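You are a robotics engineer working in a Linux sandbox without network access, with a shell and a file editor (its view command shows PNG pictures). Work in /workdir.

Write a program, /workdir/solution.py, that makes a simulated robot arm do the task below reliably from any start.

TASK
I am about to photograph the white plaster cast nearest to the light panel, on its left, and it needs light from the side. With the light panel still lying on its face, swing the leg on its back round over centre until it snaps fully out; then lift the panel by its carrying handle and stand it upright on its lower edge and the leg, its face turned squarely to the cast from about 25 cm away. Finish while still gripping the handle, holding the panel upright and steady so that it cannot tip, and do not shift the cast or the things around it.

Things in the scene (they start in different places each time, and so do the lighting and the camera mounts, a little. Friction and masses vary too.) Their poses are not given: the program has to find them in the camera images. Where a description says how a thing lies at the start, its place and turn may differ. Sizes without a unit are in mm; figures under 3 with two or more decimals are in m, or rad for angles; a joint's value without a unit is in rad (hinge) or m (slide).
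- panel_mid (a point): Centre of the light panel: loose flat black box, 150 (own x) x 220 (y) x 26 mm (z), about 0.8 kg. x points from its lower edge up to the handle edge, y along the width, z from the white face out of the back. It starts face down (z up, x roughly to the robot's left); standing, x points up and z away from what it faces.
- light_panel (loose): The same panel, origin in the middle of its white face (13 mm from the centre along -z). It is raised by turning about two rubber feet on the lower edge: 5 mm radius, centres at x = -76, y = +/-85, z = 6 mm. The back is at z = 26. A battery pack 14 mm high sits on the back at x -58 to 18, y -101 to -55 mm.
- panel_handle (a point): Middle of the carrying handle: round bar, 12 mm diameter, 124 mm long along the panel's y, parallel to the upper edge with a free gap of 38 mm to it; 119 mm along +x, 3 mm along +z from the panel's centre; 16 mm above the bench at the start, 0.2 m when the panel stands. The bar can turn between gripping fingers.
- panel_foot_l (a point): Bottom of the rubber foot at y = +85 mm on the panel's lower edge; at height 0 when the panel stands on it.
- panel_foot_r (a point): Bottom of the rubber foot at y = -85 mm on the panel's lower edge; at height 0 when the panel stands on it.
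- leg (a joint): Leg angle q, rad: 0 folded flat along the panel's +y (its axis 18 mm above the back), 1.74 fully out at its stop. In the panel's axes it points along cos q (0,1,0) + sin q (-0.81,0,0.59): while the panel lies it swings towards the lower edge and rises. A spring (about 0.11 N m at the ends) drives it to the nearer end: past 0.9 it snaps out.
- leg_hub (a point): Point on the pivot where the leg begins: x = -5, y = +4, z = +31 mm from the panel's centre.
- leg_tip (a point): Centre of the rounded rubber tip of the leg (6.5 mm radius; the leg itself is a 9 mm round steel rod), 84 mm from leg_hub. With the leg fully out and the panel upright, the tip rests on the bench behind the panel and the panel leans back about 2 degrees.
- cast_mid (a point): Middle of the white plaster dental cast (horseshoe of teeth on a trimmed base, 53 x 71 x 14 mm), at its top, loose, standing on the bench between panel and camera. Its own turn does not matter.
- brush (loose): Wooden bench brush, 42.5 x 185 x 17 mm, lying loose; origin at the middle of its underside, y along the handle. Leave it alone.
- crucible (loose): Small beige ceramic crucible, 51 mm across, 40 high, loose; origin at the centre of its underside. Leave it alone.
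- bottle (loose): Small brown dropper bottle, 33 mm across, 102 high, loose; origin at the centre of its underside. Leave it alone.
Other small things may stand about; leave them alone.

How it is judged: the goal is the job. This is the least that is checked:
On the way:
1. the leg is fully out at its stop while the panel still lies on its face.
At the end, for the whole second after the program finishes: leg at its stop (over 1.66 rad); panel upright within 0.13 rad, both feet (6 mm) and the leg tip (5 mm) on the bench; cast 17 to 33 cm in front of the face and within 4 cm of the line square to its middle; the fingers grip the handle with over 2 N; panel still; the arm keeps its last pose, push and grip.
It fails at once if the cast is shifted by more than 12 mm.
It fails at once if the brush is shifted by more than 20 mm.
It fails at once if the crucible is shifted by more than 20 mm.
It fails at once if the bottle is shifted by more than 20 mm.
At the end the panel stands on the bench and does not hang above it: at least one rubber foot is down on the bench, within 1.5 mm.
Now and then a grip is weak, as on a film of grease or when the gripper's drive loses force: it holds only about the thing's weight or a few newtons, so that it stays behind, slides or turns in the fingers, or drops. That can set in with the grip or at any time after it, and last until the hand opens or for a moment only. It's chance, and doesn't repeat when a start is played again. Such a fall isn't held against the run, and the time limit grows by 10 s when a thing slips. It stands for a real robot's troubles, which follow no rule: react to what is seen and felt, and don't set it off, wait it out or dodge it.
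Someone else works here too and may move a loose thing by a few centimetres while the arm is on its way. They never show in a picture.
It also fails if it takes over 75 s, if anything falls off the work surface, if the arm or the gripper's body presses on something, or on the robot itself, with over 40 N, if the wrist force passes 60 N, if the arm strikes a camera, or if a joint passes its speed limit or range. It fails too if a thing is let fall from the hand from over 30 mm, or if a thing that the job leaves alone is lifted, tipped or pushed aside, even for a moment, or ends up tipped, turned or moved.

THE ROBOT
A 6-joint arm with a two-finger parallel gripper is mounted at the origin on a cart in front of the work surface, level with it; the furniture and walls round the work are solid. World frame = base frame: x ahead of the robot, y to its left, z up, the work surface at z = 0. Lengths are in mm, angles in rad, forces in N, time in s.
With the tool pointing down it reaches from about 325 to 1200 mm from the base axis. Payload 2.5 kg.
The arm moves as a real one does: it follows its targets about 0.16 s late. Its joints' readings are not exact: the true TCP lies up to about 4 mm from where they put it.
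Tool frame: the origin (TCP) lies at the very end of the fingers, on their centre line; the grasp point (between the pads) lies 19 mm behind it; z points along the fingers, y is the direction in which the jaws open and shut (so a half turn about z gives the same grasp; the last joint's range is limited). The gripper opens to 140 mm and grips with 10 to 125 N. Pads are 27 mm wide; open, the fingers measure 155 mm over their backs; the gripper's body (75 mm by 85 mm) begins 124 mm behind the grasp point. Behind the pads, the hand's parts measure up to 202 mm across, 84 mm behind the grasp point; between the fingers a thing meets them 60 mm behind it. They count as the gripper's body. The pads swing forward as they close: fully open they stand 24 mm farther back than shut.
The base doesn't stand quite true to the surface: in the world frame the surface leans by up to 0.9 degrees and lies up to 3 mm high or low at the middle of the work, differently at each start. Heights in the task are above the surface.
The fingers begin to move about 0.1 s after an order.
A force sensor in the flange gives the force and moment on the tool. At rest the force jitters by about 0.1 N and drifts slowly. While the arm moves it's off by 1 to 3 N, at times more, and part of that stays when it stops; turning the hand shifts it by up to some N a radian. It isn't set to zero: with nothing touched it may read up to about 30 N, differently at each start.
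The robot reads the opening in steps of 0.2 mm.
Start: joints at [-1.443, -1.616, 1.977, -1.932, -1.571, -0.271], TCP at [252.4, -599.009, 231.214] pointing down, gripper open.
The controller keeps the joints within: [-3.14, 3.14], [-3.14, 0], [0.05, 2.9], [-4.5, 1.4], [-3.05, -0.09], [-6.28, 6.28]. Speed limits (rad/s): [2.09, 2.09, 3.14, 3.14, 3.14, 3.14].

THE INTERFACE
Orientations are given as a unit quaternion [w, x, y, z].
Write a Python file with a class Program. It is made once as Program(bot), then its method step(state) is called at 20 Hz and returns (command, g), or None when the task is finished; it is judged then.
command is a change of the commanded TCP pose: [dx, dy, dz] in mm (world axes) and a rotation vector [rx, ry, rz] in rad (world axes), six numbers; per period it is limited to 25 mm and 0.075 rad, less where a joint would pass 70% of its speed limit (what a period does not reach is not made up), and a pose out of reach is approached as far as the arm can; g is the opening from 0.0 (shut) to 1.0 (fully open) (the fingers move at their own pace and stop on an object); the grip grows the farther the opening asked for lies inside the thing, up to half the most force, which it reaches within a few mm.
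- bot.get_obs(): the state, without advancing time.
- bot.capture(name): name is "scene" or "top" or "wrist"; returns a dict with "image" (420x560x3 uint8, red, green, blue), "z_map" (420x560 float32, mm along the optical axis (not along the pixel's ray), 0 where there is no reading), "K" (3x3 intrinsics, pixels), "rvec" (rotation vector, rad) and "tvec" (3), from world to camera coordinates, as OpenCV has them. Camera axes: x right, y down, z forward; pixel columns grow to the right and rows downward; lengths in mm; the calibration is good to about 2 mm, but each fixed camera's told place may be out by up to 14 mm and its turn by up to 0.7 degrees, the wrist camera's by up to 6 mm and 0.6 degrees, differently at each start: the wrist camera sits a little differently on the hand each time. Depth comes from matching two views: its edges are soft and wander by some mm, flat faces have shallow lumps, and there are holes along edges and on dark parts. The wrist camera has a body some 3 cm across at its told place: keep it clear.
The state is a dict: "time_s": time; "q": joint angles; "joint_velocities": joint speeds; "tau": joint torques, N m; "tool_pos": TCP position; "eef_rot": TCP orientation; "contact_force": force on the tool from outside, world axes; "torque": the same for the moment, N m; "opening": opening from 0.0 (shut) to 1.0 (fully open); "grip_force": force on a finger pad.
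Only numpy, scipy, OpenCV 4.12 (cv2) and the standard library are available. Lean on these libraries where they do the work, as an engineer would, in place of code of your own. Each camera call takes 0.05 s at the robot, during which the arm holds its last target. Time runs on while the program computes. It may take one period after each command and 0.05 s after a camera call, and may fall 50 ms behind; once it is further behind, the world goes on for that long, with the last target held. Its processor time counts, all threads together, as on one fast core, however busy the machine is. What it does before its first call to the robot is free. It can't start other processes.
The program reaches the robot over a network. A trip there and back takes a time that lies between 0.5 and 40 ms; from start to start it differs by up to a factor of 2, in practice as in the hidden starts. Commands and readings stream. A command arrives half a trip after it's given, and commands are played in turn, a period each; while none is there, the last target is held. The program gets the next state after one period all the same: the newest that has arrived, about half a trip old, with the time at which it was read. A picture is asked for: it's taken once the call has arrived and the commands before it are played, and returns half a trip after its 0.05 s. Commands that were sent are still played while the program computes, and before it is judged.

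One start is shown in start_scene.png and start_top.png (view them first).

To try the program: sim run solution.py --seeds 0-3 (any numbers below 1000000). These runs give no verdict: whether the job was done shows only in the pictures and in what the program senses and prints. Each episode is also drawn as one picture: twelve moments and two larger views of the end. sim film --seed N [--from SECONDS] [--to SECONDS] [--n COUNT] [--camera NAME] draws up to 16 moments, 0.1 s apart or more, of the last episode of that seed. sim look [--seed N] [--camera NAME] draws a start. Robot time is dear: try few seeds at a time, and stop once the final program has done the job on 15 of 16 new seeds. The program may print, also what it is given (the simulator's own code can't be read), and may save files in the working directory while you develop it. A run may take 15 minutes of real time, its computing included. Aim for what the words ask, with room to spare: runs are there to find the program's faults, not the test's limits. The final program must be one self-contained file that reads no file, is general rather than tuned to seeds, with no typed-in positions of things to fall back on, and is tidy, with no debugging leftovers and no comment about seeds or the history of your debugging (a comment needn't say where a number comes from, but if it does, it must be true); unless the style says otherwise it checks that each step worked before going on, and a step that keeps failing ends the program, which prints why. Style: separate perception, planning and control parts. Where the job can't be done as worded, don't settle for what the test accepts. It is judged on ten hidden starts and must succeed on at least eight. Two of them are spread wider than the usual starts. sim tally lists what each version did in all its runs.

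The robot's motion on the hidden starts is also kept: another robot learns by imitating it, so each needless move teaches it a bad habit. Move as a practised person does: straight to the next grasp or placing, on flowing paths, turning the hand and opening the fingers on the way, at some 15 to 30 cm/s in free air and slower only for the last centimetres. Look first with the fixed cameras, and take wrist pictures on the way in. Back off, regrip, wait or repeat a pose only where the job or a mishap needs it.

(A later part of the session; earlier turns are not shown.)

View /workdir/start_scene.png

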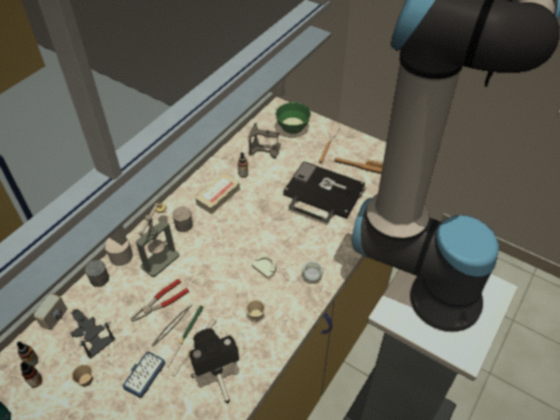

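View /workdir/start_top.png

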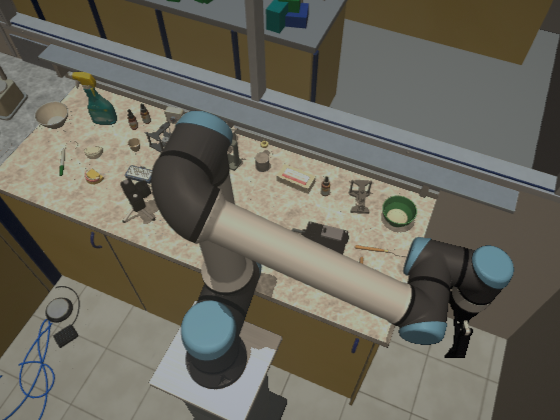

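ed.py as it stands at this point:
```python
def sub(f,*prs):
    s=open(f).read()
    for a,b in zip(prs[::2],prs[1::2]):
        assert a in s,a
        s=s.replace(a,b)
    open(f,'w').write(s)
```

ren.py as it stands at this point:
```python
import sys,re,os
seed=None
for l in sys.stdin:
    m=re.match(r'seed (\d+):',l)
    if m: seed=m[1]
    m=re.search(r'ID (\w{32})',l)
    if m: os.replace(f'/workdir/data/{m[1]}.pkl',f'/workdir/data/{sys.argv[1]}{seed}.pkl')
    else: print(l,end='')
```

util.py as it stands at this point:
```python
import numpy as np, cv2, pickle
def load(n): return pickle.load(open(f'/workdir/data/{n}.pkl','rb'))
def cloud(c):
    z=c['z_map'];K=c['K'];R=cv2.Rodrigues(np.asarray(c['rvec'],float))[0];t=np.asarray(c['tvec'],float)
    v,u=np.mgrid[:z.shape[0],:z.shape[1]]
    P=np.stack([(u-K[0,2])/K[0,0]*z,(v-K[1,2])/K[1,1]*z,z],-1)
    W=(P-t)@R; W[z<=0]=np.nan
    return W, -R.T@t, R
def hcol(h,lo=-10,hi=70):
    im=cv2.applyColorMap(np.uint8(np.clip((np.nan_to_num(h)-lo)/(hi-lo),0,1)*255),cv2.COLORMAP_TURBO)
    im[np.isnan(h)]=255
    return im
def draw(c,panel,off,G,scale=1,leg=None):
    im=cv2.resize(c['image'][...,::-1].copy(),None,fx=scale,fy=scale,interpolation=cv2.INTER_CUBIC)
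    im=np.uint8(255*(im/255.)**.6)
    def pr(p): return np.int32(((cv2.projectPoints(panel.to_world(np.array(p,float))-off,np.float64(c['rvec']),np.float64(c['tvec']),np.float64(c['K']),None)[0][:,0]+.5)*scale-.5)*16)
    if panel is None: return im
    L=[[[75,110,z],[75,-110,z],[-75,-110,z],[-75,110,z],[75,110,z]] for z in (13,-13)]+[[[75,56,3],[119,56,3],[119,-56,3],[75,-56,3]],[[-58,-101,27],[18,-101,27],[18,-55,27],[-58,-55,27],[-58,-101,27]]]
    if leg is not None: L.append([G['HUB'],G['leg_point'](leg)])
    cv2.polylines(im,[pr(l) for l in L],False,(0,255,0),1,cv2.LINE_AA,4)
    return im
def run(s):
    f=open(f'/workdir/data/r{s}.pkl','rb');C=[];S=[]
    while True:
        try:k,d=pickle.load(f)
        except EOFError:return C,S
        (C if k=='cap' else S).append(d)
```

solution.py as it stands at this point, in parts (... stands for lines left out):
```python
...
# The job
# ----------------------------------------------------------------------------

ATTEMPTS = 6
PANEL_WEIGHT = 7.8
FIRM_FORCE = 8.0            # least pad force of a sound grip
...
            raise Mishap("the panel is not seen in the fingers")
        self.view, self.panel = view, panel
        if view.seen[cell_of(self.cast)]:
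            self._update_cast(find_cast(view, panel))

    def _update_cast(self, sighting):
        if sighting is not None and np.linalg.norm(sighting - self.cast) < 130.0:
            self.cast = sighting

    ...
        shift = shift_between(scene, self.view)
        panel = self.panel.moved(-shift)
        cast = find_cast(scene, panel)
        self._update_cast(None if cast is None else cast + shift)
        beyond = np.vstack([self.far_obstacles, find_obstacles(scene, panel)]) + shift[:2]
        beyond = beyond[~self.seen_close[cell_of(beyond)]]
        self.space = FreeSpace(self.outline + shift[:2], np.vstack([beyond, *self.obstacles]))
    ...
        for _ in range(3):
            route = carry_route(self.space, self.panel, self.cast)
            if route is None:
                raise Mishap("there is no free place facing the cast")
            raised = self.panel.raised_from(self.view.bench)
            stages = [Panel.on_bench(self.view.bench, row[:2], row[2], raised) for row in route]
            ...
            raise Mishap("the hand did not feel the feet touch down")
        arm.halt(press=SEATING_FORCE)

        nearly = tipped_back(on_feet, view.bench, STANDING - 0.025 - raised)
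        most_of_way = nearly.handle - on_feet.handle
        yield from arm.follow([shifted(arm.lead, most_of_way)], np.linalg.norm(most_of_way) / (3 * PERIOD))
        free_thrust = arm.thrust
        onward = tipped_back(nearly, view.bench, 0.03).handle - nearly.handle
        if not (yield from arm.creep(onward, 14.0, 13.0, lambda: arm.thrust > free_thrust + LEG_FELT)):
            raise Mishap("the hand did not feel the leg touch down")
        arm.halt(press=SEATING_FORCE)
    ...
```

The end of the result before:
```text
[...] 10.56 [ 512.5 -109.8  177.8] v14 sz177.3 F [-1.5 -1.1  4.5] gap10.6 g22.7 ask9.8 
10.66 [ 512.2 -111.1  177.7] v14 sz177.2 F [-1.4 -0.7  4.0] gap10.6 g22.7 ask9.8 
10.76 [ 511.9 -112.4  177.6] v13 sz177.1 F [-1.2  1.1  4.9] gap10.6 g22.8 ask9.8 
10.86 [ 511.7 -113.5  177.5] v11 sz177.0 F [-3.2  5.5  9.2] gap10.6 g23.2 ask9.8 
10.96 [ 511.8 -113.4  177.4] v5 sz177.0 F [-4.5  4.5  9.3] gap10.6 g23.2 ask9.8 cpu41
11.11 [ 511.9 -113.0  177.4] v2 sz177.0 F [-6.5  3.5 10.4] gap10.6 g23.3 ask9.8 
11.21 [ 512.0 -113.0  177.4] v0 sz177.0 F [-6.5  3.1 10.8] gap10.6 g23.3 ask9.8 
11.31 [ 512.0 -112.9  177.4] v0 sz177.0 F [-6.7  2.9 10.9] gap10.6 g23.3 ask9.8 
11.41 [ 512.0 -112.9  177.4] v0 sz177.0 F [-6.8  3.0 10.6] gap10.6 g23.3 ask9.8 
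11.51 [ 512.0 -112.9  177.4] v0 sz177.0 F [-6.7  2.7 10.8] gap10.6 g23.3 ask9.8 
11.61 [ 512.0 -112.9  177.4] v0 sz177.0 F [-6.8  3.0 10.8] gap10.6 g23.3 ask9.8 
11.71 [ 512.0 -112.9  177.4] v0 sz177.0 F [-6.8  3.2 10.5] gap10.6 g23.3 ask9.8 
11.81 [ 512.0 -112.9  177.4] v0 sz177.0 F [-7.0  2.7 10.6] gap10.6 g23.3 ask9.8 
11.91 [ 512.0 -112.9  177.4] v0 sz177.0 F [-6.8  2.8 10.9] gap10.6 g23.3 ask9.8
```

```bash
cd /workdir; python3 - <<'E'
from ed import sub
sub('src/d_job.py','STANDING - 0.025 - raised','STANDING - 0.01 - raised','onward, 14.0, 13.0','onward, 14.0, 18.0',
'''            self._update_cast(find_cast(view, panel))
''','''            sighting = find_cast(view, panel)
            if sighting is not None:
                # The picture's edge cuts off the cast's far side, which makes it seem a little nearer.
                ahead = level(panel.heading)
                self._update_cast(sighting + np.clip((self.cast - sighting) @ ahead, 0.0, 15.0) * ahead)
''','''        if sighting is not None and np.linalg.norm(sighting - self.cast) < 130.0:''','''        """Follow the cast if it has been moved, but do not jump to another thing."""
        if np.linalg.norm(sighting - self.cast) < 130.0:''','''        self._update_cast(None if cast is None else cast + shift)
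''','''        if cast is not None:
            self._update_cast(cast + shift)
''','raise Mishap("there is no free place facing the cast")','raise GiveUp("there is no free place facing the cast")','ATTEMPTS = 6','ATTEMPTS = 7')
E
cat > inj.py <<'E'

_D=Program
class Program(_D):
    def __init__(s,bot):
        super().__init__(bot);s.q=[];s.k=0;s.weak=False
    def step(s,st):
        p=s.p
        if p.arm.watch==p._watch_load and not s.q and s.k>=0:
            s.k+=1
            if MODE in 'AB' and s.k==1:
                s.k=-1;z=np.zeros(6);f=np.pad(level(p.arm.pose[3]),(0,3));u=np.pad(UP,(0,3))
                s.q=[(z,.13)]*4+([(f*5,.13)]*11+[(z,.13)]*3 if MODE=='B' else [(z,.3)]*8)+[(u*5,.13 if MODE=='B' else .3)]*6+[(z,.13 if MODE=='B' else .3)]*4+[(z,.07)]*5
                d=sum(c[0] for c in s.q);p.arm._sent=p.arm._sent+d;p.arm._recent.extend([p.arm._sent]*5)
            if MODE=='D' and s.k==12: s.k=-1;s.weak=True
        if s.q: p.arm.sense(st);return s.q.pop(0)
        if s.weak and st['opening']>.2: s.weak=False
        if s.weak: st=dict(st,grip_force=min(st['grip_force'],4.))
        return super().step(st)
if MODE=='D':
    _fc=find_cast;_sp=sweep_path;_n=[0];_sw=_P._swing_leg
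    def find_cast(v,p): return _fc(v,p) if v.close_up else None
    def sweep_path(p): return _sp(p)[:5] if _n[0]==1 else _sp(p)
    def _sw2(s):
        _n[0]+=1;yield from _sw(s)
    _P._swing_leg=_sw2
E
cat src/[a-d]_*.py > solution.py
for m in A:21 B:22 D:23; do (cat solution.py src/z_dev.py; echo "MODE='${m%:*}'"; cat inj.py) > fault.py; sim run fault.py --seeds ${m#*:} | python3 ren.py r; done
```

```text
seed 21: ran (17.44 s, 0.06 s of it while the program computed)
  peaks (forces smoothed over 0.04 s; joint_speed as a share of its limit): {'wrist_N': 13.86, 'joint_speed': 0.26}
  printed:
    2.47 rest [514.3 -48.7  17.2] 75.8 leg 0.07 hand [-73.  81. 136.]
    2.97 rest [514.4 -48.1  17.7] 75.9 leg 0.06 hand [ 4. 77. 86.]
    4.78 rest [514.6 -47.8  17.9] 76.1 leg 1.75 hand [25. 21. 69.]
    5.17 rest [513.5 -47.5  18.4] 75.2 leg 1.79 hand [97.  5. 55.]
       shift [0. 0. 0.]
       route [ 488. -142.   75.] [521.  60.  81.] room [52. 68. 81. 97. 64. 38.] cast [562. 310.   0.]
    Mishap: the grip is fading.
    10.58 rest [ 487.5 -143.9   86.7] 75.9 leg 1.73 hand [152.  -1.  -6.]
    10.83 rest [ 486.5 -143.8   86.7] 76.1 leg 1.73 hand [153.  -2.  -4.]
       route [ 488. -136.   76.] [520.  60.  81.] room [53. 66. 83. 93. 62. 38.] cast [562. 310.   0.]
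    13.64 held [  0.5   0.3 -21.4] gaps [8.3 7.4 7.9] leg 1.75 cast [253.   1.] tilt [0.1 0.2] push -7.1 grip 22.0
    15.04 held [  0.6   0.3 -21.5] gaps [ 0.3 -0.4 -0.2] leg 1.75 cast [256.   2.] tilt [-2.1  0.2] push 8.9 grip 23.5
    Done: the cast is 256 mm from the face and 2 mm off its middle.
    16.14 held [  1.3   0.5 -21.5] gaps [ 0.1 -0.4 -0.1] leg 1.74 cast [256.   2.] tilt [-2.1  0.2] push 10.7 grip 23.6
seed 21 drawn, picture: /workdir/pics/film_49_21.png
1 run
seed 22: ran (20.69 s, 0.06 s of it while the program computed)
  peaks (forces smoothed over 0.04 s; joint_speed as a share of its limit): {'wrist_N': 14.56, 'joint_speed': 0.23}
  printed:
    2.12 rest [ 527.3 -123.    15.3] 95.5 leg 0.06 hand [-55. 133. 120.]
    2.52 rest [ 526.9 -123.3   15.6] 95.4 leg 0.04 hand [ 3. 95. 84.]
    4.33 rest [ 526.7 -122.4   15.4] 95.7 leg 1.75 hand [23. 21. 70.]
    4.72 rest [ 527.2 -122.5   15.5] 95.3 leg 1.77 hand [97.  5. 56.]
       shift [20.  0.  0.]
       slide 70.0
       route [ 530. -150.   95.] [491.  94. 105.] room [24. 67. 72. 90. 79. 36.] cast [425. 339.   0.]
    Mishap: the handle slipped out of the fingers.
    10.28 rest [516.2 -62.1  15.2] 94.9 leg 1.77 hand [-35.  -6. 219.]
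    11.08 rest [516.7 -61.9  15.2] 95.1 leg 1.77 hand [ 68.  -2. 130.]
    11.48 rest [516.9 -61.8  15.1] 95.1 leg 1.78 hand [110.  -0.  60.]
       slide 5.0
       route [ 525. -154.   95.] [488.  93. 105.] room [24. 70. 76. 94. 79. 33.] cast [425. 339.   0.]
    16.84 held [  0.9   0.2 -19.8] gaps [ 8.1  6.7 11.4] leg 1.77 cast [245.  -5.] tilt [0.  0.2] push -8.2 grip 21.4
    18.29 held [  2.3   0.2 -20. ] gaps [-0.  -0.7 -1. ] leg 1.74 cast [245.   4.] tilt [ 0.2 -0.3] push 9.9 grip 23.1
    Done: the cast is 245 mm from the face and 4 mm off its middle.
    19.39 held [  2.1   0.2 -20. ] gaps [-0.1 -0.7 -0.9] leg 1.75 cast [244.   3.] tilt [ 0.1 -0.3] push 10.8 grip 23.1
seed 22 drawn, picture: /workdir/pics/film_50_22.png
1 run
seed 23: ran (21.52 s, 0.08 s of it while the program computed)
  peaks (forces smoothed over 0.04 s; joint_speed as a share of its limit): {'wrist_N': 12.43, 'joint_speed': 0.33}; upsets: ['light_panel was moved 27 mm at 3.6 s']
  printed:
    4.00 rest [ 515.7 -117.8   19.6] 76.7 leg 0.03 hand [ 41.  91. 159.]
    4.40 rest [ 516.2 -118.4   19.2] 76.2 leg 0.03 hand [16. 88. 92.]
    5.60 rest [ 516.5 -118.3   19.4] 76.4 leg 0.03 hand [32. 50. 57.]
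    Mishap: the leg is not seen at its stop.
    6.25 rest [ 515.2 -118.7   19.6] 76.1 leg 0.04 hand [32. 48. 73.]
    6.61 rest [ 516.8 -118.1   19.4] 76.6 leg 0.03 hand [26. 61. 74.]
    8.41 rest [ 517.6 -116.7   19.6] 76.6 leg 1.74 hand [22. 22. 69.]
    8.81 rest [ 516.5 -117.2   20.1] 76.9 leg 1.76 hand [97.  3. 56.]
       shift [8. 8. 0.]
       slide 15.0
       route [ 498. -198.   77.] [524. -10.  82.] room [21. 58. 71. 78. 72. 75.] cast [558. 242.   0.]
    Mishap: the grip is fading.
    13.07 held [  2.1   0.2 -19.2] gaps [9.4 7.6 3.9] leg 1.75 cast [357.  24.] tilt [0.1 0.1] push -8.4 grip 4.0
       route [ 510. -113.   79.] [524. -10.  82.] room [76. 80. 76. 71. 70. 71.] cast [558. 242.   0.]
    Mishap: the hand no longer feels the panel's weight.
    15.12 held [ -0.9   0.2 -12.8] gaps [-0.1 -0.7 10.4] leg 1.75 cast [360.  21.] tilt [-0. -0.] push 2.8 grip 20.2
       route [ 505. -129.   79.] [522.  -9.  82.] room [68. 77. 82. 74. 74. 75.] cast [558. 242.   0.]
    17.62 held [  0.9   0.1 -21.1] gaps [9.2 8.2 8.5] leg 1.75 cast [254.  -2.] tilt [0.  0.1] push -8.9 grip 21.8
    19.12 held [  0.8   0.3 -21.4] gaps [-0.1 -0.8 -0.8] leg 1.76 cast [258.   4.] tilt [-2.3  0.2] push 8.9 grip 23.4
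    Done: the cast is 258 mm from the face and 4 mm off its middle.
    20.23 held [  1.1   0.3 -21.4] gaps [-0.2 -0.9 -0.7] leg 1.75 cast [258.   4.] tilt [-2.3  0.2] push 10.1 grip 23.5
seed 23 drawn, picture: /workdir/pics/film_51_23.png
1 run
```

View /workdir/pics/film_50_22.png

```bash
cd /workdir; cat > t10.py <<'E'
from solution import *
from util import *
rng=np.random.default_rng(0);ims=[];res=[]
def disc(c,r): return CELL_XY[np.linalg.norm(CELL_XY-c,axis=2)<r]
n=0;sc=[]
for sd in range(24):
    C,S=run(sd);a=Arm(C[0]['st']);v=View(C[1],a.position,a.axes);P=find_lying_panel(v,LEFT,1);cast=find_cast(v,P);ob=find_obstacles(v,P);ol=find_bench_outline(v)
    ob=ob[np.linalg.norm(ob-cast[:2],axis=1)>50];base=FreeSpace(ol,ob)
    for k in range(60):
        c=np.array([rng.uniform(320,670),rng.uniform(90,420),0]);Q=Panel.on_bench(v.bench,np.array([rng.uniform(440,600),rng.uniform(-250,-70)]),LEFT+rng.uniform(-.5,.5),0)
        inside=CELL_XY[filled_outline(Q.to_world(PANEL_EXTREMES))>0]
        if base.at(c)<42 or base.at(inside).min()<12 or np.linalg.norm(inside-c[:2],axis=1).min()<55: continue
        sp=FreeSpace(ol,np.vstack([ob,disc(c[:2],35)]));sl=slide_needed(sp,Q);U=raise_path(Q,v.bench,sl)[2];r=carry_route(sp,U,c);n+=1
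        if r is None: print('none',sd,c.round(),Q.centre.round(),np.degrees(Q.heading).round(),sl);continue
        room=sp.round_panel(r[:,:2],r[:,2]);res.append([sl,room[0],room[1:].min(),np.linalg.norm(r[-1,:2]-c[:2])-4,np.degrees(r[-1,2])])
print(n,'slide, start room, min room, distance, heading');print(np.percentile(res,[0,1,5,50,95,99,100],axis=0).round())
E
python3 t10.py; cat solution.py
```

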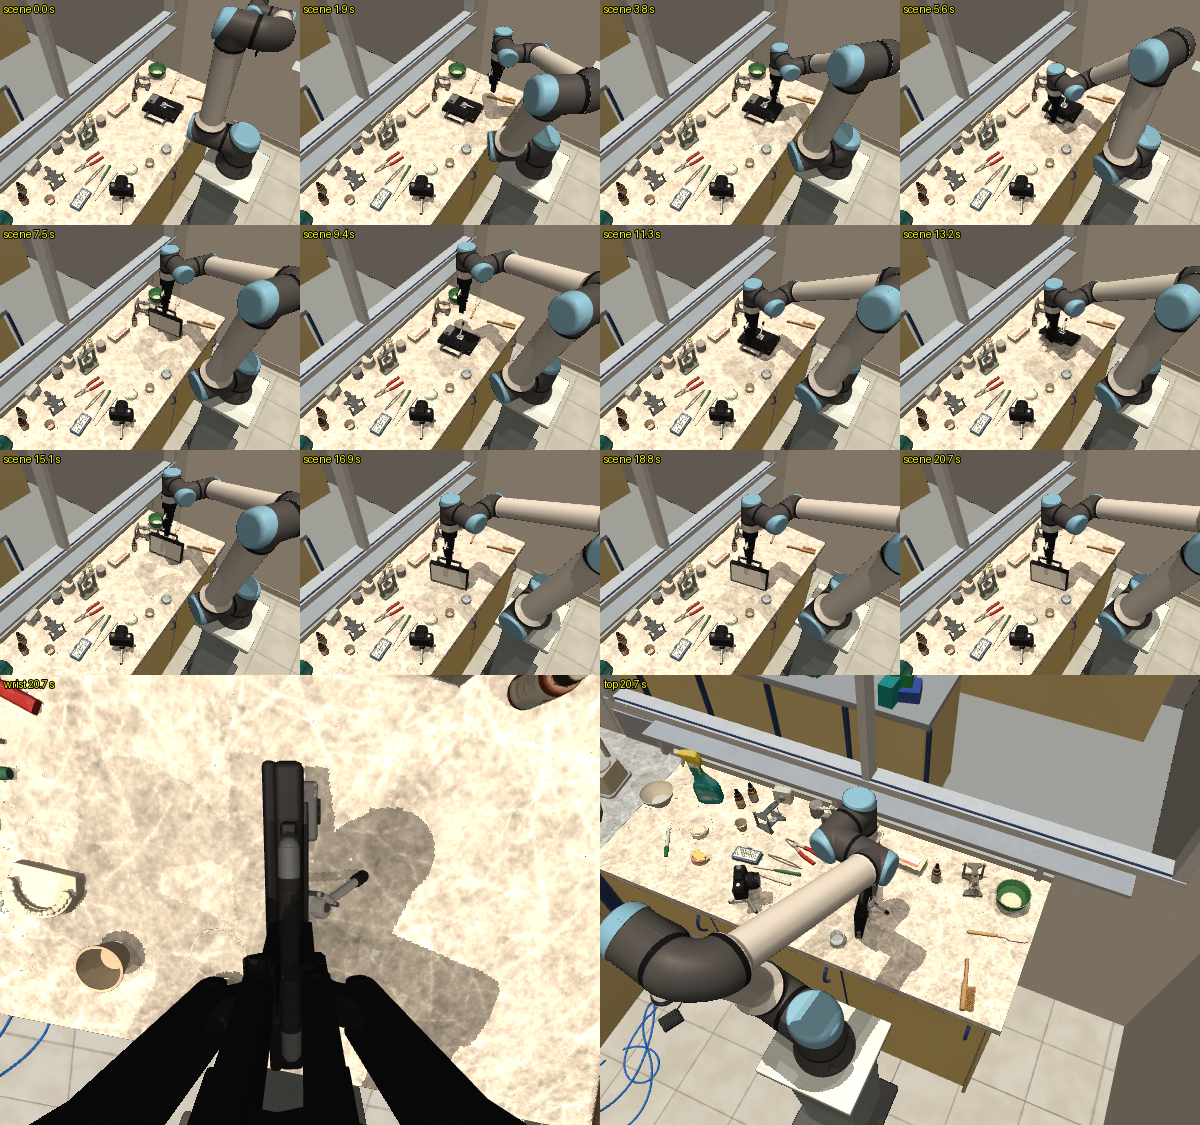

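```text
701 slide, start room, min room, distance, heading
[[  0.  11.  18. 250.  50.]
 [  0.  15.  22. 250.  60.]
 [  0.  20.  24. 250.  67.]
 [  0.  30.  36. 250.  88.]
 [ 75.  77.  64. 250. 119.]
 [ 95.  87.  77. 250. 130.]
 [100.  91.  90. 250. 145.]]
"""Swing out a light panel's leg, then stand the panel up facing the plaster cast.

Lengths are in mm, angles in rad, forces in N and times in s.
"""
from collections import deque
from dataclasses import dataclass
from itertools import product

import cv2
import numpy as np
from scipy.interpolate import BPoly
from scipy.optimize import least_squares
from scipy.spatial.transform import Rotation


class Mishap(Exception):
    """A step did not work and may be tried again."""


class GiveUp(Exception):
    """The job cannot go on."""


# ----------------------------------------------------------------------------
# Geometry
# ----------------------------------------------------------------------------

UP = np.array([0.0, 0.0, 1.0])
LEFT = np.pi / 2            # heading of the robot's left

# The panel in its own axes, from its centre.
BODY_HALF = np.array([75.0, 110.0, 13.0])
BATTERY_MID = np.array([-20.0, -78.0, 20.0])
BATTERY_HALF = np.array([38.0, 23.0, 7.0])
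KNOBS = np.array([[-65.0, 119.0, 0.0], [-15.0, 119.0, 0.0]])
FACE = np.array([0.0, 0.0, -13.0])
HANDLE = np.array([119.0, 0.0, 3.0])
BAR_RADIUS = 6.0
BAR_HALF = 62.0
FEET = np.array([[-76.0, 85.0, -7.0], [-76.0, -85.0, -7.0]])
PIVOT = FEET.mean(axis=0)
FOOT_RADIUS = 5.0
HUB = np.array([-5.0, 4.0, 31.0])
LEG_LENGTH = 84.0
LEG_RADIUS = 4.5
LEG_TIP_RADIUS = 6.5
LEG_STOP = 1.74
LEG_SEEN_OFFSET = np.array([1.2, 0.0, 1.6])     # depth shows the thin rod as a line just above its axis

CAST_HEIGHT = 14.0
CAST_RANGE = 590.0          # how far from the panel it is looked for

# The hand in the tool frame.
MAX_OPENING = 140.0
PAD_HALF_WIDTH = 13.5
FINGER_THICKNESS = 7.5
WEB_Y, WEB_Z = 83.5, -104.3     # flat between each finger's two links, hand fully open


def leg_point(angle, radius=LEG_LENGTH):
    """Point on the leg's axis, in the panel's axes."""
    direction = np.array([-0.81 * np.sin(angle), np.cos(angle), 0.59 * np.sin(angle)])
    return HUB + radius * direction


LEG_TIP = leg_point(LEG_STOP)
PANEL_EXTREMES = np.vstack([
    BODY_HALF * list(product((1, -1), repeat=3)), FEET - [FOOT_RADIUS, 0.0, 0.0], KNOBS, LEG_TIP,
    HANDLE + [[BAR_RADIUS, BAR_HALF, 0.0], [BAR_RADIUS, -BAR_HALF, 0.0]],
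    BATTERY_MID + BATTERY_HALF * [1, -1, 1]])
# How far the panel is raised from its face when it rests on both feet and the leg.
STANDING = np.pi / 2 + np.arctan2(LEG_TIP[0] - LEG_TIP_RADIUS - PIVOT[0] + FOOT_RADIUS,
                                  LEG_TIP[2] - PIVOT[2])
# When it stands: the handle's height, and how far the face's middle is ahead of the feet.
HANDLE_STANDS_AT = HANDLE[0] - PIVOT[0] + FOOT_RADIUS
FACE_AHEAD = (FACE - PIVOT) @ [np.cos(STANDING), 0.0, -np.sin(STANDING)]


def wrap(angle):
    return (angle + np.pi) % (2 * np.pi) - np.pi


def level(heading):
    """Horizontal unit vector."""
    return np.array([np.cos(heading), np.sin(heading), 0.0])


def hand_pose(position, heading):
    """A hand pose is (x, y, z, heading, tilt about x, tilt about y).

    The jaws open along the heading; with no tilt the fingers point straight down.
    """
    return np.append(position, [heading, 0.0, 0.0])


def pose_of(position, tool_axes):
    heading = np.arctan2(tool_axes[0, 0], -tool_axes[1, 0])
    return np.concatenate([position, [heading], np.cross(tool_axes[:, 2], UP)[:2]])


def rotation_of(pose):
    return Rotation.from_rotvec([*pose[4:], 0.0]) * Rotation.from_euler("ZX", [pose[3] - np.pi / 2, np.pi])


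@dataclass
class Panel:
    """Pose of the panel: its axes (columns) and its centre in the world."""
    axes: np.ndarray
    centre: np.ndarray

    @classmethod
    def on_bench(cls, bench, pivot, heading, raised):
        """The panel with its feet on the bench at `pivot`, raised from its face by an angle."""
        lean = Rotation.from_rotvec(np.cross(UP, bench.normal))
        axes = (lean * Rotation.from_euler("ZY", [heading, -raised])).as_matrix()
        height = FOOT_RADIUS if raised > 0 else PIVOT[2] - FACE[2]
        return cls(axes, bench.above(pivot, height) - axes @ PIVOT)

    def to_world(self, points):
        return points @ self.axes.T + self.centre

    def to_own(self, points):
        return (points - self.centre) @ self.axes

    def moved(self, shift, turn=(0.0, 0.0, 0.0)):
        """The panel turned about the middle of its handle and shifted."""
        axes = cv2.Rodrigues(np.array(turn))[0] @ self.axes
        return Panel(axes, self.handle + shift - axes @ HANDLE)

    @property
    def handle(self):
        return self.to_world(HANDLE)

    @property
    def pivot(self):
        return self.to_world(PIVOT)

    @property
    def heading(self):
        """Where the handle points while it lies and the face looks once it stands."""
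        return np.arctan2(-self.axes[0, 1], self.axes[1, 1])

    @property
    def lying(self):
        return self.axes[2, 2] > 0.9

    def raised_from(self, bench):
        """0 on its face, pi/2 square to the bench."""
        x, _, z = bench.normal @ self.axes
        return np.arctan2(x, z)


@dataclass
class Bench:
    """The work surface, z = slope . (x, y) + offset."""
    slope: np.ndarray
    offset: float

    def height_of(self, points):
        return points @ np.append(-self.slope, 1.0).astype(points.dtype) - self.offset

    def above(self, point, height):
        return np.append(point[:2], self.slope @ point[:2] + self.offset + height)

    @property
    def normal(self):
        return np.append(-self.slope, 1.0) / np.sqrt(1.0 + self.slope @ self.slope)


def cast_from_face(panel, cast):
    """Where the cast lies from the middle of the face: (ahead, to the left)."""
    offset = cast - panel.to_world(FACE)
    return offset @ level(panel.heading), offset @ level(panel.heading + np.pi / 2)


def support_gaps(panel, bench):
    """Heights of the two feet and the leg's tip above the bench."""
    centres = panel.to_world(np.vstack([FEET, LEG_TIP]))
    return bench.height_of(centres) - [FOOT_RADIUS, FOOT_RADIUS, LEG_TIP_RADIUS]


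# ----------------------------------------------------------------------------
# Perception
# ----------------------------------------------------------------------------

# Plan-view grid over the space ahead of the cart.
CELL = 4.0
GRID_ORIGIN = np.array([180.0, -700.0])
GRID_SHAPE = (190, 350)
CELL_XY = GRID_ORIGIN + CELL * np.dstack(np.indices(GRID_SHAPE))


def cell_of(points):
    """Grid index of points; those off the grid land in its border cells."""
    index = np.rint((points[..., :2] - GRID_ORIGIN) / CELL).astype(int)
    return (np.clip(index[..., 0], 0, GRID_SHAPE[0] - 1),
            np.clip(index[..., 1], 0, GRID_SHAPE[1] - 1))


def filled_outline(points):
    """Grid mask of the convex hull of points."""
    hull = cv2.convexHull(np.int32(np.column_stack(cell_of(points)[::-1])))
    return cv2.fillConvexPoly(np.zeros(GRID_SHAPE, np.uint8), hull, 1)


def thinned(points, count):
    return points[np.linspace(0, len(points) - 1, min(count, len(points))).astype(int)]


def camera_pose(shot):
    """The camera's axes (columns) and its place in the world."""
    axes = cv2.Rodrigues(np.asarray(shot["rvec"], float))[0].T
    return axes, -axes @ shot["tvec"]


def unproject(shot, stride):
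    """World point of each pixel, and a mask of those not in a hole or on a depth edge."""
    depth = cv2.medianBlur(shot["z_map"], 3)
    jump = cv2.morphologyEx(depth, cv2.MORPH_GRADIENT, np.ones((3, 3), np.uint8))
    depth, jump = depth[::stride, ::stride], jump[::stride, ::stride]
    (fx, _, cx), (_, fy, cy), _ = np.float32(shot["K"])
    rows, cols = (stride * np.arange(n, dtype=np.float32) for n in depth.shape)
    seen = cv2.merge([depth * ((cols - cx) / fx), depth * ((rows[:, None] - cy) / fy), depth.copy()])
    return cv2.transform(seen, np.column_stack(camera_pose(shot))), jump < 0.03 * depth


def fit_bench(points):
    """The plane through most of the points near z = 0."""
    points = thinned(points[np.abs(points[:, 2]) < 40.0], 3000).astype(float)
    design = np.column_stack([points[:, :2], np.ones(len(points))])
    error = points[:, 2] - np.percentile(points[:, 2], 25)
    for tolerance in (12.0, 9.0, 6.0, 4.0, 3.0):
        keep = np.abs(error) < tolerance
        plane = np.linalg.lstsq(design[keep], points[keep, 2], rcond=None)[0]
        error = points[:, 2] - design @ plane
    return Bench(plane[:2], float(plane[2]))


def wrist_camera_offset(shot, tool_pos, tool_axes):
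    """Tool-frame shift that puts the open fingers, as pictured, where they really are."""
    points, good = unproject(shot, 1)
    near = good & (shot["z_map"] < 260.0)
    x, y, z = ((points[near] - tool_pos) @ tool_axes).T
    pads = (np.abs(x) < 25.0) & (np.abs(np.abs(y) - MAX_OPENING / 2) < 15.0) & (np.abs(z + 60.0) < 20.0)
    if pads.sum() < 200:
        return None
    side = np.median(x[pads & (x > np.percentile(x[pads], 95) - 1.5)])
    inner = [y[pads & (x < side - 4.0) & (sign * y > 0)] for sign in (1, -1)]
    if min(map(len, inner)) < 20:
        return None
    middle = np.mean([np.median(face) for face in inner])
    between_links = (np.abs(x - side + 17.0) < 5.0) & (np.abs(z - WEB_Z) < 10.0)
    webs = [z[between_links & (np.abs(y - middle - sign * WEB_Y) < 3.0)] for sign in (1, -1)]
    depths = [np.median(web) for web in webs if len(web) >= 20]
    if not depths:
        return None
    return np.array([PAD_HALF_WIDTH - side, -middle, WEB_Z - np.mean(depths)])


class View:
    """One picture as world points with their heights above the bench, the hand left out."""

    def __init__(self, shot, tool_pos, tool_axes, wrist_offset=None):
        self.tool_pos, self.tool_axes = tool_pos, tool_axes
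        self.close_up = wrist_offset is not None
        stride, slack = (2, 0.0) if self.close_up else (1, 30.0)
        points, good = unproject(shot, stride)
        if self.close_up:
            points += np.float32(tool_axes @ wrist_offset)
        good &= (np.abs(points[..., 2] - 110.0) < 160.0) & (points[..., 0] > GRID_ORIGIN[0])
        good &= (points[..., 0] < 900.0) & (np.abs(points[..., 1]) < 690.0)
        index = np.flatnonzero(good)
        points = points.reshape(-1, 3).take(index, axis=0)
        x, y, z = ((points - np.float32(tool_pos)) @ np.float32(tool_axes)).T
        fingers = (np.abs(x) < 20.0 + slack) & (np.abs(y) < 45.0 + slack) & (z < 4.0 - slack)
        links = (np.abs(x) < 50.0 + slack) & (np.abs(y) < 110.0) & (z < -55.0)
        keep = np.flatnonzero(~(fingers | links))
        self.points = points.take(keep, axis=0)
        self.colours = shot["image"][::stride, ::stride].reshape(-1, 3).take(index[keep], axis=0)
        self.bench = fit_bench(thinned(self.points, 6000))
        self.heights = self.bench.height_of(self.points)
        self._cells = np.ravel_multi_index(cell_of(self.points), GRID_SHAPE)
        self._count = self._gather(None)
        self.seen = self._count > 0.25
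        self.relief = self.plan_view(self.heights)

    def points_near(self, centre, radius, above):
        points = self.points[self.heights > above]
        return points[np.linalg.norm(points - np.float32(centre), axis=1) < radius]

    def _gather(self, values):
        total = np.bincount(self._cells, values, GRID_SHAPE[0] * GRID_SHAPE[1])
        return cv2.GaussianBlur(np.float32(total).reshape(GRID_SHAPE), (3, 3), 0.7)

    def plan_view(self, values):
        """Mean of per-point values in each grid cell; 0 where nothing was seen."""
        return self._gather(values) / np.maximum(self._count, 1e-3) * self.seen

    def on_bench_around(self, image):
        """Mean of a plan view over the bare bench round each cell."""
        bare = np.float32(self.seen & (np.abs(self.relief) < 6.0))
        return cv2.blur(image * bare, (31, 31)) / np.maximum(cv2.blur(bare, (31, 31)), 1e-3)

    def local_relief(self):
        """Heights with the depth map's broad lumps taken out."""
        return self.relief - self.on_bench_around(self.relief)


class WristCamera:
    """Takes wrist views, corrected for the way the camera sits on the hand."""

    def __init__(self, bot, tool_pos, tool_axes):
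        """The hand must be at rest and fully open."""
        self._bot = bot
        for _ in range(3):
            shot = bot.capture("wrist")
            self._offset = wrist_camera_offset(shot, tool_pos, tool_axes)
            if self._offset is not None:
                break
        else:
            raise GiveUp("the wrist camera does not see the fingers")
        axes, place = camera_pose(shot)
        self._tool_pos, self._tool_axes = axes.T @ (tool_pos - place), axes.T @ tool_axes

    def look(self):
        shot = self._bot.capture("wrist")
        axes, place = camera_pose(shot)
        return View(shot, place + axes @ self._tool_pos, axes @ self._tool_axes, self._offset)


def _to_box(points, mid, half):
    excess = np.abs(points - mid) - half
    return np.linalg.norm(np.maximum(excess, 0.0), axis=1) + np.minimum(excess.max(axis=1), 0.0)


def _to_rod(points, start, end, radius):
    axis = end - start
    along = np.clip((points - start) @ axis / (axis @ axis), 0.0, 1.0)
    return np.linalg.norm(points - start - along[:, None] * axis, axis=1) - radius


def distance_to_panel(own):
    """Signed distance from points in the panel's axes to its body, battery, open leg and handle."""
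    own = np.asfortranarray(own)        # sums along the short axis are much faster this way
    mirrored = own.copy(order="F")
    mirrored[:, 1] = np.abs(own[:, 1])
    corner = HANDLE + [0.0, BAR_HALF, 0.0]
    return np.minimum.reduce([
        _to_box(own, 0.0, BODY_HALF),
        _to_box(own, BATTERY_MID, BATTERY_HALF),
        _to_rod(own - LEG_SEEN_OFFSET, leg_point(LEG_STOP, 30.0), LEG_TIP, 0.0),
        _to_rod(mirrored, HANDLE, corner, BAR_RADIUS),
        _to_rod(mirrored, corner, np.append(BODY_HALF[0], corner[1:]), BAR_RADIUS)])


def fit_panel(view, guess, shifts, turns):
    """Refine a pose against the depth points, free along `shifts` and about `turns`.

    Returns None unless the result explains the points round it.
    """
    points = thinned(view.points_near(guess.centre, 160.0, above=12.0), 2500)
    points = thinned(points[distance_to_panel(guess.to_own(points)) < 14.0], 1000)
    if len(points) < 80:
        return None
    shifts, turns = np.array(shifts), np.array(turns) / 100.0

    def pose(step):
        return guess.moved(step[:len(shifts)] @ shifts, step[len(shifts):] @ turns)

    def misfit(step):
        return np.append(distance_to_panel(pose(step).to_own(points)), 0.1 * step)

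    fit = least_squares(misfit, np.zeros(len(shifts) + len(turns)), loss="cauchy", f_scale=2.0,
                        x_scale=3.0, ftol=1e-4, max_nfev=15)
    return pose(fit.x) if np.mean(np.abs(fit.fun) < 6.0) > 0.7 else None
< truncated lines 384-764 >
...-----------------
# The job
# ----------------------------------------------------------------------------

ATTEMPTS = 7
PANEL_WEIGHT = 7.8
FIRM_FORCE = 8.0            # least pad force of a sound grip
SEATING_FORCE = 16.0        # on the bench at the end: the weight and a light push
LEG_FELT = 3.0              # resistance to tipping back that shows the leg is down


class Program:
    def __init__(self, bot):
        self.bot = bot
        self.arm = Arm(bot.get_obs())
        self.wrist = None
        self.view = None            # latest wrist view
        self.panel = None
        self.cast = None
        self.outline = None         # of the bench, as the scene camera has it
        self.far_obstacles = None   # likewise
        self.obstacles = []         # from the wrist views
        self.seen_close = np.zeros(GRID_SHAPE, bool)
        self.space = None
        self.leg_out = False
        self.upright_in_hand = False
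        self.empty_push = 0.0       # upward force read with nothing touched
        self.lifting_grip = 0.0     # pad force as the panel left the bench
        self.job = self._run()

    def step(self, state):
        self.arm.sense(state)
        return next(self.job, None)

    def _run(self):
        try:
            yield from self._survey()
            for attempt in range(ATTEMPTS):
                try:
                    if attempt:
                        yield from self._recover()
                    yield from self._do_what_is_left()
                    return
                except Mishap as mishap:
                    print(f"Mishap: {mishap}.")
                    self.arm.watch = None
                    self.arm.halt()
                    reason = mishap
            yield from self.arm.hold(4)
            raise GiveUp(f"{ATTEMPTS} attempts failed; in the last, {reason}")
        except GiveUp as cause:
            print(f"Stopped: {cause}.")

    def _do_what_is_left(self):
        if not self.upright_in_hand:
            if not self.leg_out:
                yield from self._swing_leg()
            yield from self._grasp_handle()
            if self.panel.lying:
                yield from self._raise_panel()
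        standing = support_gaps(self.panel, self.view.bench).max() < 1.0
        if not (standing and self._faces_cast(20.0, 10.0)):
            yield from self._carry()
            yield from self._set_down()
        yield from self._check_result()

    # Looking

    def _fixed_view(self, name):
        return View(self.bot.capture(name), self.arm.position, self.arm.axes)

    def _survey(self):
        """Find the panel and the cast with the fixed cameras."""
        arm = self.arm
        self.wrist = WristCamera(self.bot, arm.position, arm.axes)
        self.empty_push = np.mean(arm.pushes)
        scene = self._fixed_view("scene")
        self.panel = find_lying_panel(scene, LEFT, 1.0) or find_lying_panel(self._fixed_view("top"), LEFT, 1.0)
        if self.panel is None:
            raise GiveUp("no light panel lies on the bench")
        self.outline = find_bench_outline(scene)
        self.far_obstacles = find_obstacles(scene, self.panel)
        self.cast = find_cast(scene, self.panel)
        if self.cast is None:
            self.cast = find_cast(self._fixed_view("top"), self.panel)
        if self.cast is not None:
            return
        # Something hides the cast from both: look down on the bench left of the panel.
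        yield from arm.follow([hand_pose(self.panel.centre + [0.0, 200.0, 300.0], LEFT)], 290.0)
        yield from arm.arrive(20.0)
        self.cast = find_cast(self.wrist.look(), self.panel)
        if self.cast is None:
            raise GiveUp("no plaster cast stands to the left of the panel")

    def _locate_resting_panel(self):
        """Update the loose panel, its leg and its surroundings from a wrist picture."""
        view, last = self.wrist.look(), self.panel
        fallen = last.pivot - PIVOT[0] * level(last.heading)
        panel = find_standing_panel(view, last.heading) or find_lying_panel(view, last.heading, 0.3, fallen)
        panel = panel or find_lying_panel(view, last.heading, 1.0)
        if panel is None:
            raise Mishap("the panel is not seen lying on its face or standing")
        self.view, self.panel = view, panel
        self.obstacles.append(find_obstacles(view, panel))
        self.seen_close |= view.seen
        leg = measure_leg(view, panel)
        if leg is not None:
            self.leg_out = leg > LEG_STOP - 0.15 or not panel.lying

    def _locate_held_panel(self):
        """Update the panel in the fingers, and the cast, from a wrist picture."""
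        view = self.wrist.look()
        panel = find_held_panel(view, CARRY_DEPTH)
        if panel is None:
            raise Mishap("the panel is not seen in the fingers")
        self.view, self.panel = view, panel
        if view.seen[cell_of(self.cast)]:
            sighting = find_cast(view, panel)
            if sighting is not None:
                # The picture's edge cuts off the cast's far side, which makes it seem a little nearer.
                ahead = level(panel.heading)
                self._update_cast(sighting + np.clip((self.cast - sighting) @ ahead, 0.0, 15.0) * ahead)

    def _update_cast(self, sighting):
        """Follow the cast if it has been moved, but do not jump to another thing."""
        if np.linalg.norm(sighting - self.cast) < 130.0:
            self.cast = sighting

    def _map_surroundings(self):
        """Add what the scene camera sees beyond the wrist view, shifted to match it."""
        scene = self._fixed_view("scene")
        shift = shift_between(scene, self.view)
        panel = self.panel.moved(-shift)
        cast = find_cast(scene, panel)
        if cast is not None:
            self._update_cast(cast + shift)
        beyond = np.vstack([self.far_obstacles, find_obstacles(scene, panel)]) + shift[:2]
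        beyond = beyond[~self.seen_close[cell_of(beyond)]]
        self.space = FreeSpace(self.outline + shift[:2], np.vstack([beyond, *self.obstacles]))

    def _faces_cast(self, distance_slack, side_slack):
        ahead, aside = cast_from_face(self.panel, self.cast)
        return abs(ahead - LIGHT_DISTANCE) < distance_slack and abs(aside) < side_slack

    # Feeling

    def _watch_for_bump(self):
        if self.arm.pushes[-1] > self.empty_push + 15.0:
            raise Mishap("the fingers bumped into something")

    def _watch_handle(self):
        if max(self.arm.grips) < 0.5 and self.arm.gap < self.arm.opening + 0.3:
            raise Mishap("the handle slipped out of the fingers")

    def _watch_load(self):
        self._watch_handle()
        if max(self.arm.grips) < max(0.92 * self.lifting_grip, FIRM_FORCE):
            raise Mishap("the grip is fading")      # as it does when the bar slides towards the tips
        handle_height = self.view.bench.height_of(self.arm.position) + CARRY_DEPTH
        airborne = handle_height > HANDLE_STANDS_AT + 0.7 * CARRY_HEIGHT
        if airborne and min(self.arm.pushes) > self.empty_push - 0.4 * PANEL_WEIGHT:
            raise Mishap("the hand no longer feels the panel's weight")

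    # Moving

    def _fly_towards(self, goal_for):
        """Fly towards a pose on the panel and take a wrist picture on the way in."""
        path = flight_path(self.arm.lead, goal_for(self.panel))
        if len(path):
            yield from self.arm.follow(path, 280.0, 280.0, 230.0)
            self._locate_resting_panel()

    def _descend_to(self, goal_for):
        """Come down onto a pose on the panel, with a last look in case it has been moved."""
        arm = self.arm
        for _ in range(3):
            aimed = goal_for(self.panel)
            yield from arm.follow(descent_path(arm.lead, aimed), 220.0, 130.0)
            self._locate_resting_panel()
            goal = goal_for(self.panel)
            if np.linalg.norm(goal[:3] - aimed[:3]) < 7.0:
                yield from arm.follow([lifted(goal, 20.0), goal], 130.0, 60.0)
                return
        raise Mishap("the panel does not stay in place")

    def _swing_leg(self):
        arm = self.arm
        arm.opening, arm.watch = 0.0, self._watch_for_bump
        yield from self._fly_towards(sweep_start)
        yield from self._descend_to(sweep_start)
        yield from arm.follow(sweep_path(self.panel), 75.0, 125.0)

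    def _grasp_handle(self):
        arm = self.arm
        arm.opening, arm.watch = OPEN_ROUND_BAR, self._watch_for_bump
        yield from self._fly_towards(grasp_pose)
        if not self.leg_out:
            raise Mishap("the leg is not seen at its stop")
        yield from self._descend_to(grasp_pose)
        yield from arm.arrive(3.0)
        yield from self._close_on_handle()

    def _close_on_handle(self):
        arm = self.arm
        self.empty_push = np.mean(arm.pushes)
        arm.watch = None
        for _ in range(2):
            arm.opening = TURNING_GRIP if self.panel.lying else CARRYING_GRIP
            yield from arm.hold()
            if self.space is None:
                self._map_surroundings()        # while the fingers close
            for _ in range(8):
                yield from arm.hold()
                if min(arm.grips) > FIRM_FORCE and arm.gap < 2 * BAR_RADIUS + 2.0:
                    self.upright_in_hand = not self.panel.lying
                    return
            arm.opening = OPEN_ROUND_BAR
            yield from arm.hold(4)
        raise Mishap("the fingers get no firm hold of the handle")

    def _raise_panel(self):
        arm = self.arm
        arm.watch = self._watch_handle
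        lift, prop, upright = raise_path(self.panel, self.view.bench, slide_needed(self.space, self.panel))
        yield from arm.follow(lift, 130.0, 200.0, 200.0, 200.0)
        arm.opening = SLIDING_GRIP
        yield from arm.follow(prop, 200.0, 180.0, 100.0)
        yield from arm.arrive(6.0)
        arm.opening = CARRYING_GRIP
        self.panel, self.upright_in_hand = upright, True
        yield from arm.hold(2)

    def _carry(self):
        """Take the upright panel, just clear of the bench, to a place facing the cast."""
        arm = self.arm
        held = self.panel, arm.lead[:3], rotation_of(arm.lead).as_matrix()
        for _ in range(3):
            route = carry_route(self.space, self.panel, self.cast)
            if route is None:
                raise GiveUp("there is no free place facing the cast")
            raised = self.panel.raised_from(self.view.bench)
            stages = [Panel.on_bench(self.view.bench, row[:2], row[2], raised) for row in route]
            path = np.array([lifted(hand_for(stage, *held), CARRY_HEIGHT) for stage in stages])
            arm.watch = self._watch_handle
            yield from arm.follow(path[:1], 60.0)
            arm.watch, self.lifting_grip = self._watch_load, min(arm.grips)
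            yield from arm.follow(path, 110.0, 180.0, 180.0, 110.0)
            yield from arm.arrive(6.0)
            self._locate_held_panel()
            if self._faces_cast(50.0, 25.0):
                return
            held = self.panel, self.view.tool_pos, self.view.tool_axes
        raise Mishap("the cast is never where it was last seen")

    def _set_down(self):
        """Square the panel to the cast, put its feet down, and tip it back onto the leg."""
        arm, view, held = self.arm, self.view, self.panel
        if support_gaps(held, view.bench)[:2].mean() < 3.0:
            raise Mishap("the panel slid down in the fingers")
        arm.watch = self._watch_handle
        to_cast = self.cast - held.pivot
        raised = min(held.raised_from(view.bench), STANDING - 0.04)
        on_feet = Panel.on_bench(view.bench, held.pivot, np.arctan2(to_cast[1], to_cast[0]), raised)
        landing = hand_for(on_feet, held, view.tool_pos, view.tool_axes)
        landing[:2] = arm.lead[:2]

        yield from arm.follow([lifted(landing, 3.5)], 45.0)
        hanging = np.mean(arm.pushes)
        if not (yield from arm.creep(-UP, 10.0, 10.0, lambda: arm.pushes[-1] > hanging + PANEL_WEIGHT / 2)):
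            raise Mishap("the hand did not feel the feet touch down")
        arm.halt(press=SEATING_FORCE)

        nearly = tipped_back(on_feet, view.bench, STANDING - 0.01 - raised)
        most_of_way = nearly.handle - on_feet.handle
        yield from arm.follow([shifted(arm.lead, most_of_way)], np.linalg.norm(most_of_way) / (3 * PERIOD))
        free_thrust = arm.thrust
        onward = tipped_back(nearly, view.bench, 0.03).handle - nearly.handle
        if not (yield from arm.creep(onward, 14.0, 18.0, lambda: arm.thrust > free_thrust + LEG_FELT)):
            raise Mishap("the hand did not feel the leg touch down")
        arm.halt(press=SEATING_FORCE)

    def _check_result(self):
        arm = self.arm
        yield from arm.hold(3)
        self._locate_held_panel()
        yield from arm.hold()
        leg = measure_leg(self.view, self.panel)
        if max(arm.grips) < FIRM_FORCE:
            raise Mishap("the grip is weak")
        if support_gaps(self.panel, self.view.bench).max() > 4.0:
            raise Mishap("the panel does not rest on both feet and the leg")
        if leg is not None and leg < LEG_STOP - 0.15:
            raise Mishap("the leg has left its stop")
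        if not self._faces_cast(55.0, 20.0):
            raise Mishap("the panel does not face the cast")
        ahead, aside = cast_from_face(self.panel, self.cast)
        print(f"Done: the cast is {ahead:.0f} mm from the face and {abs(aside):.0f} mm off its middle.")

    def _recover(self):
        """Get back to a known state: the panel upright in a fresh grip, or loose and located."""
        arm = self.arm
        yield from arm.hold(4)
        if self.upright_in_hand and arm.gap > CARRYING_GRIP + 0.5:
            self.upright_in_hand = False
            yield from self._regrip()
            return
        self.upright_in_hand = False
        if arm.opening > 0.0:
            arm.opening = OPEN_ROUND_BAR
        clear = hand_pose(arm.lead[:3], arm.lead[3])
        clear[2] = max(clear[2] + 20.0, 80.0)
        yield from arm.follow([clear], 180.0)
        yield from arm.arrive(5.0)
        self._locate_resting_panel()

    def _regrip(self):
        """Let the panel stand where its feet are, the fingers still round the bar, and grip anew."""
        arm = self.arm
        self._locate_held_panel()
        gap = support_gaps(self.panel, self.view.bench).min()
        if gap > 2.0:
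            yield from arm.follow([lifted(arm.lead, 1.0 - gap)], 45.0)
            yield from arm.arrive(1.5)
        self.panel = Panel.on_bench(self.view.bench, self.panel.pivot, self.panel.heading, STANDING)
        arm.opening = 2 * BAR_RADIUS + 5.0
        yield from arm.hold()
        yield from arm.follow([grasp_pose(self.panel)], 80.0)
        yield from arm.arrive(3.0)
        arm.opening = OPEN_ROUND_BAR
        yield from arm.hold(4)
        yield from self._close_on_handle()
```

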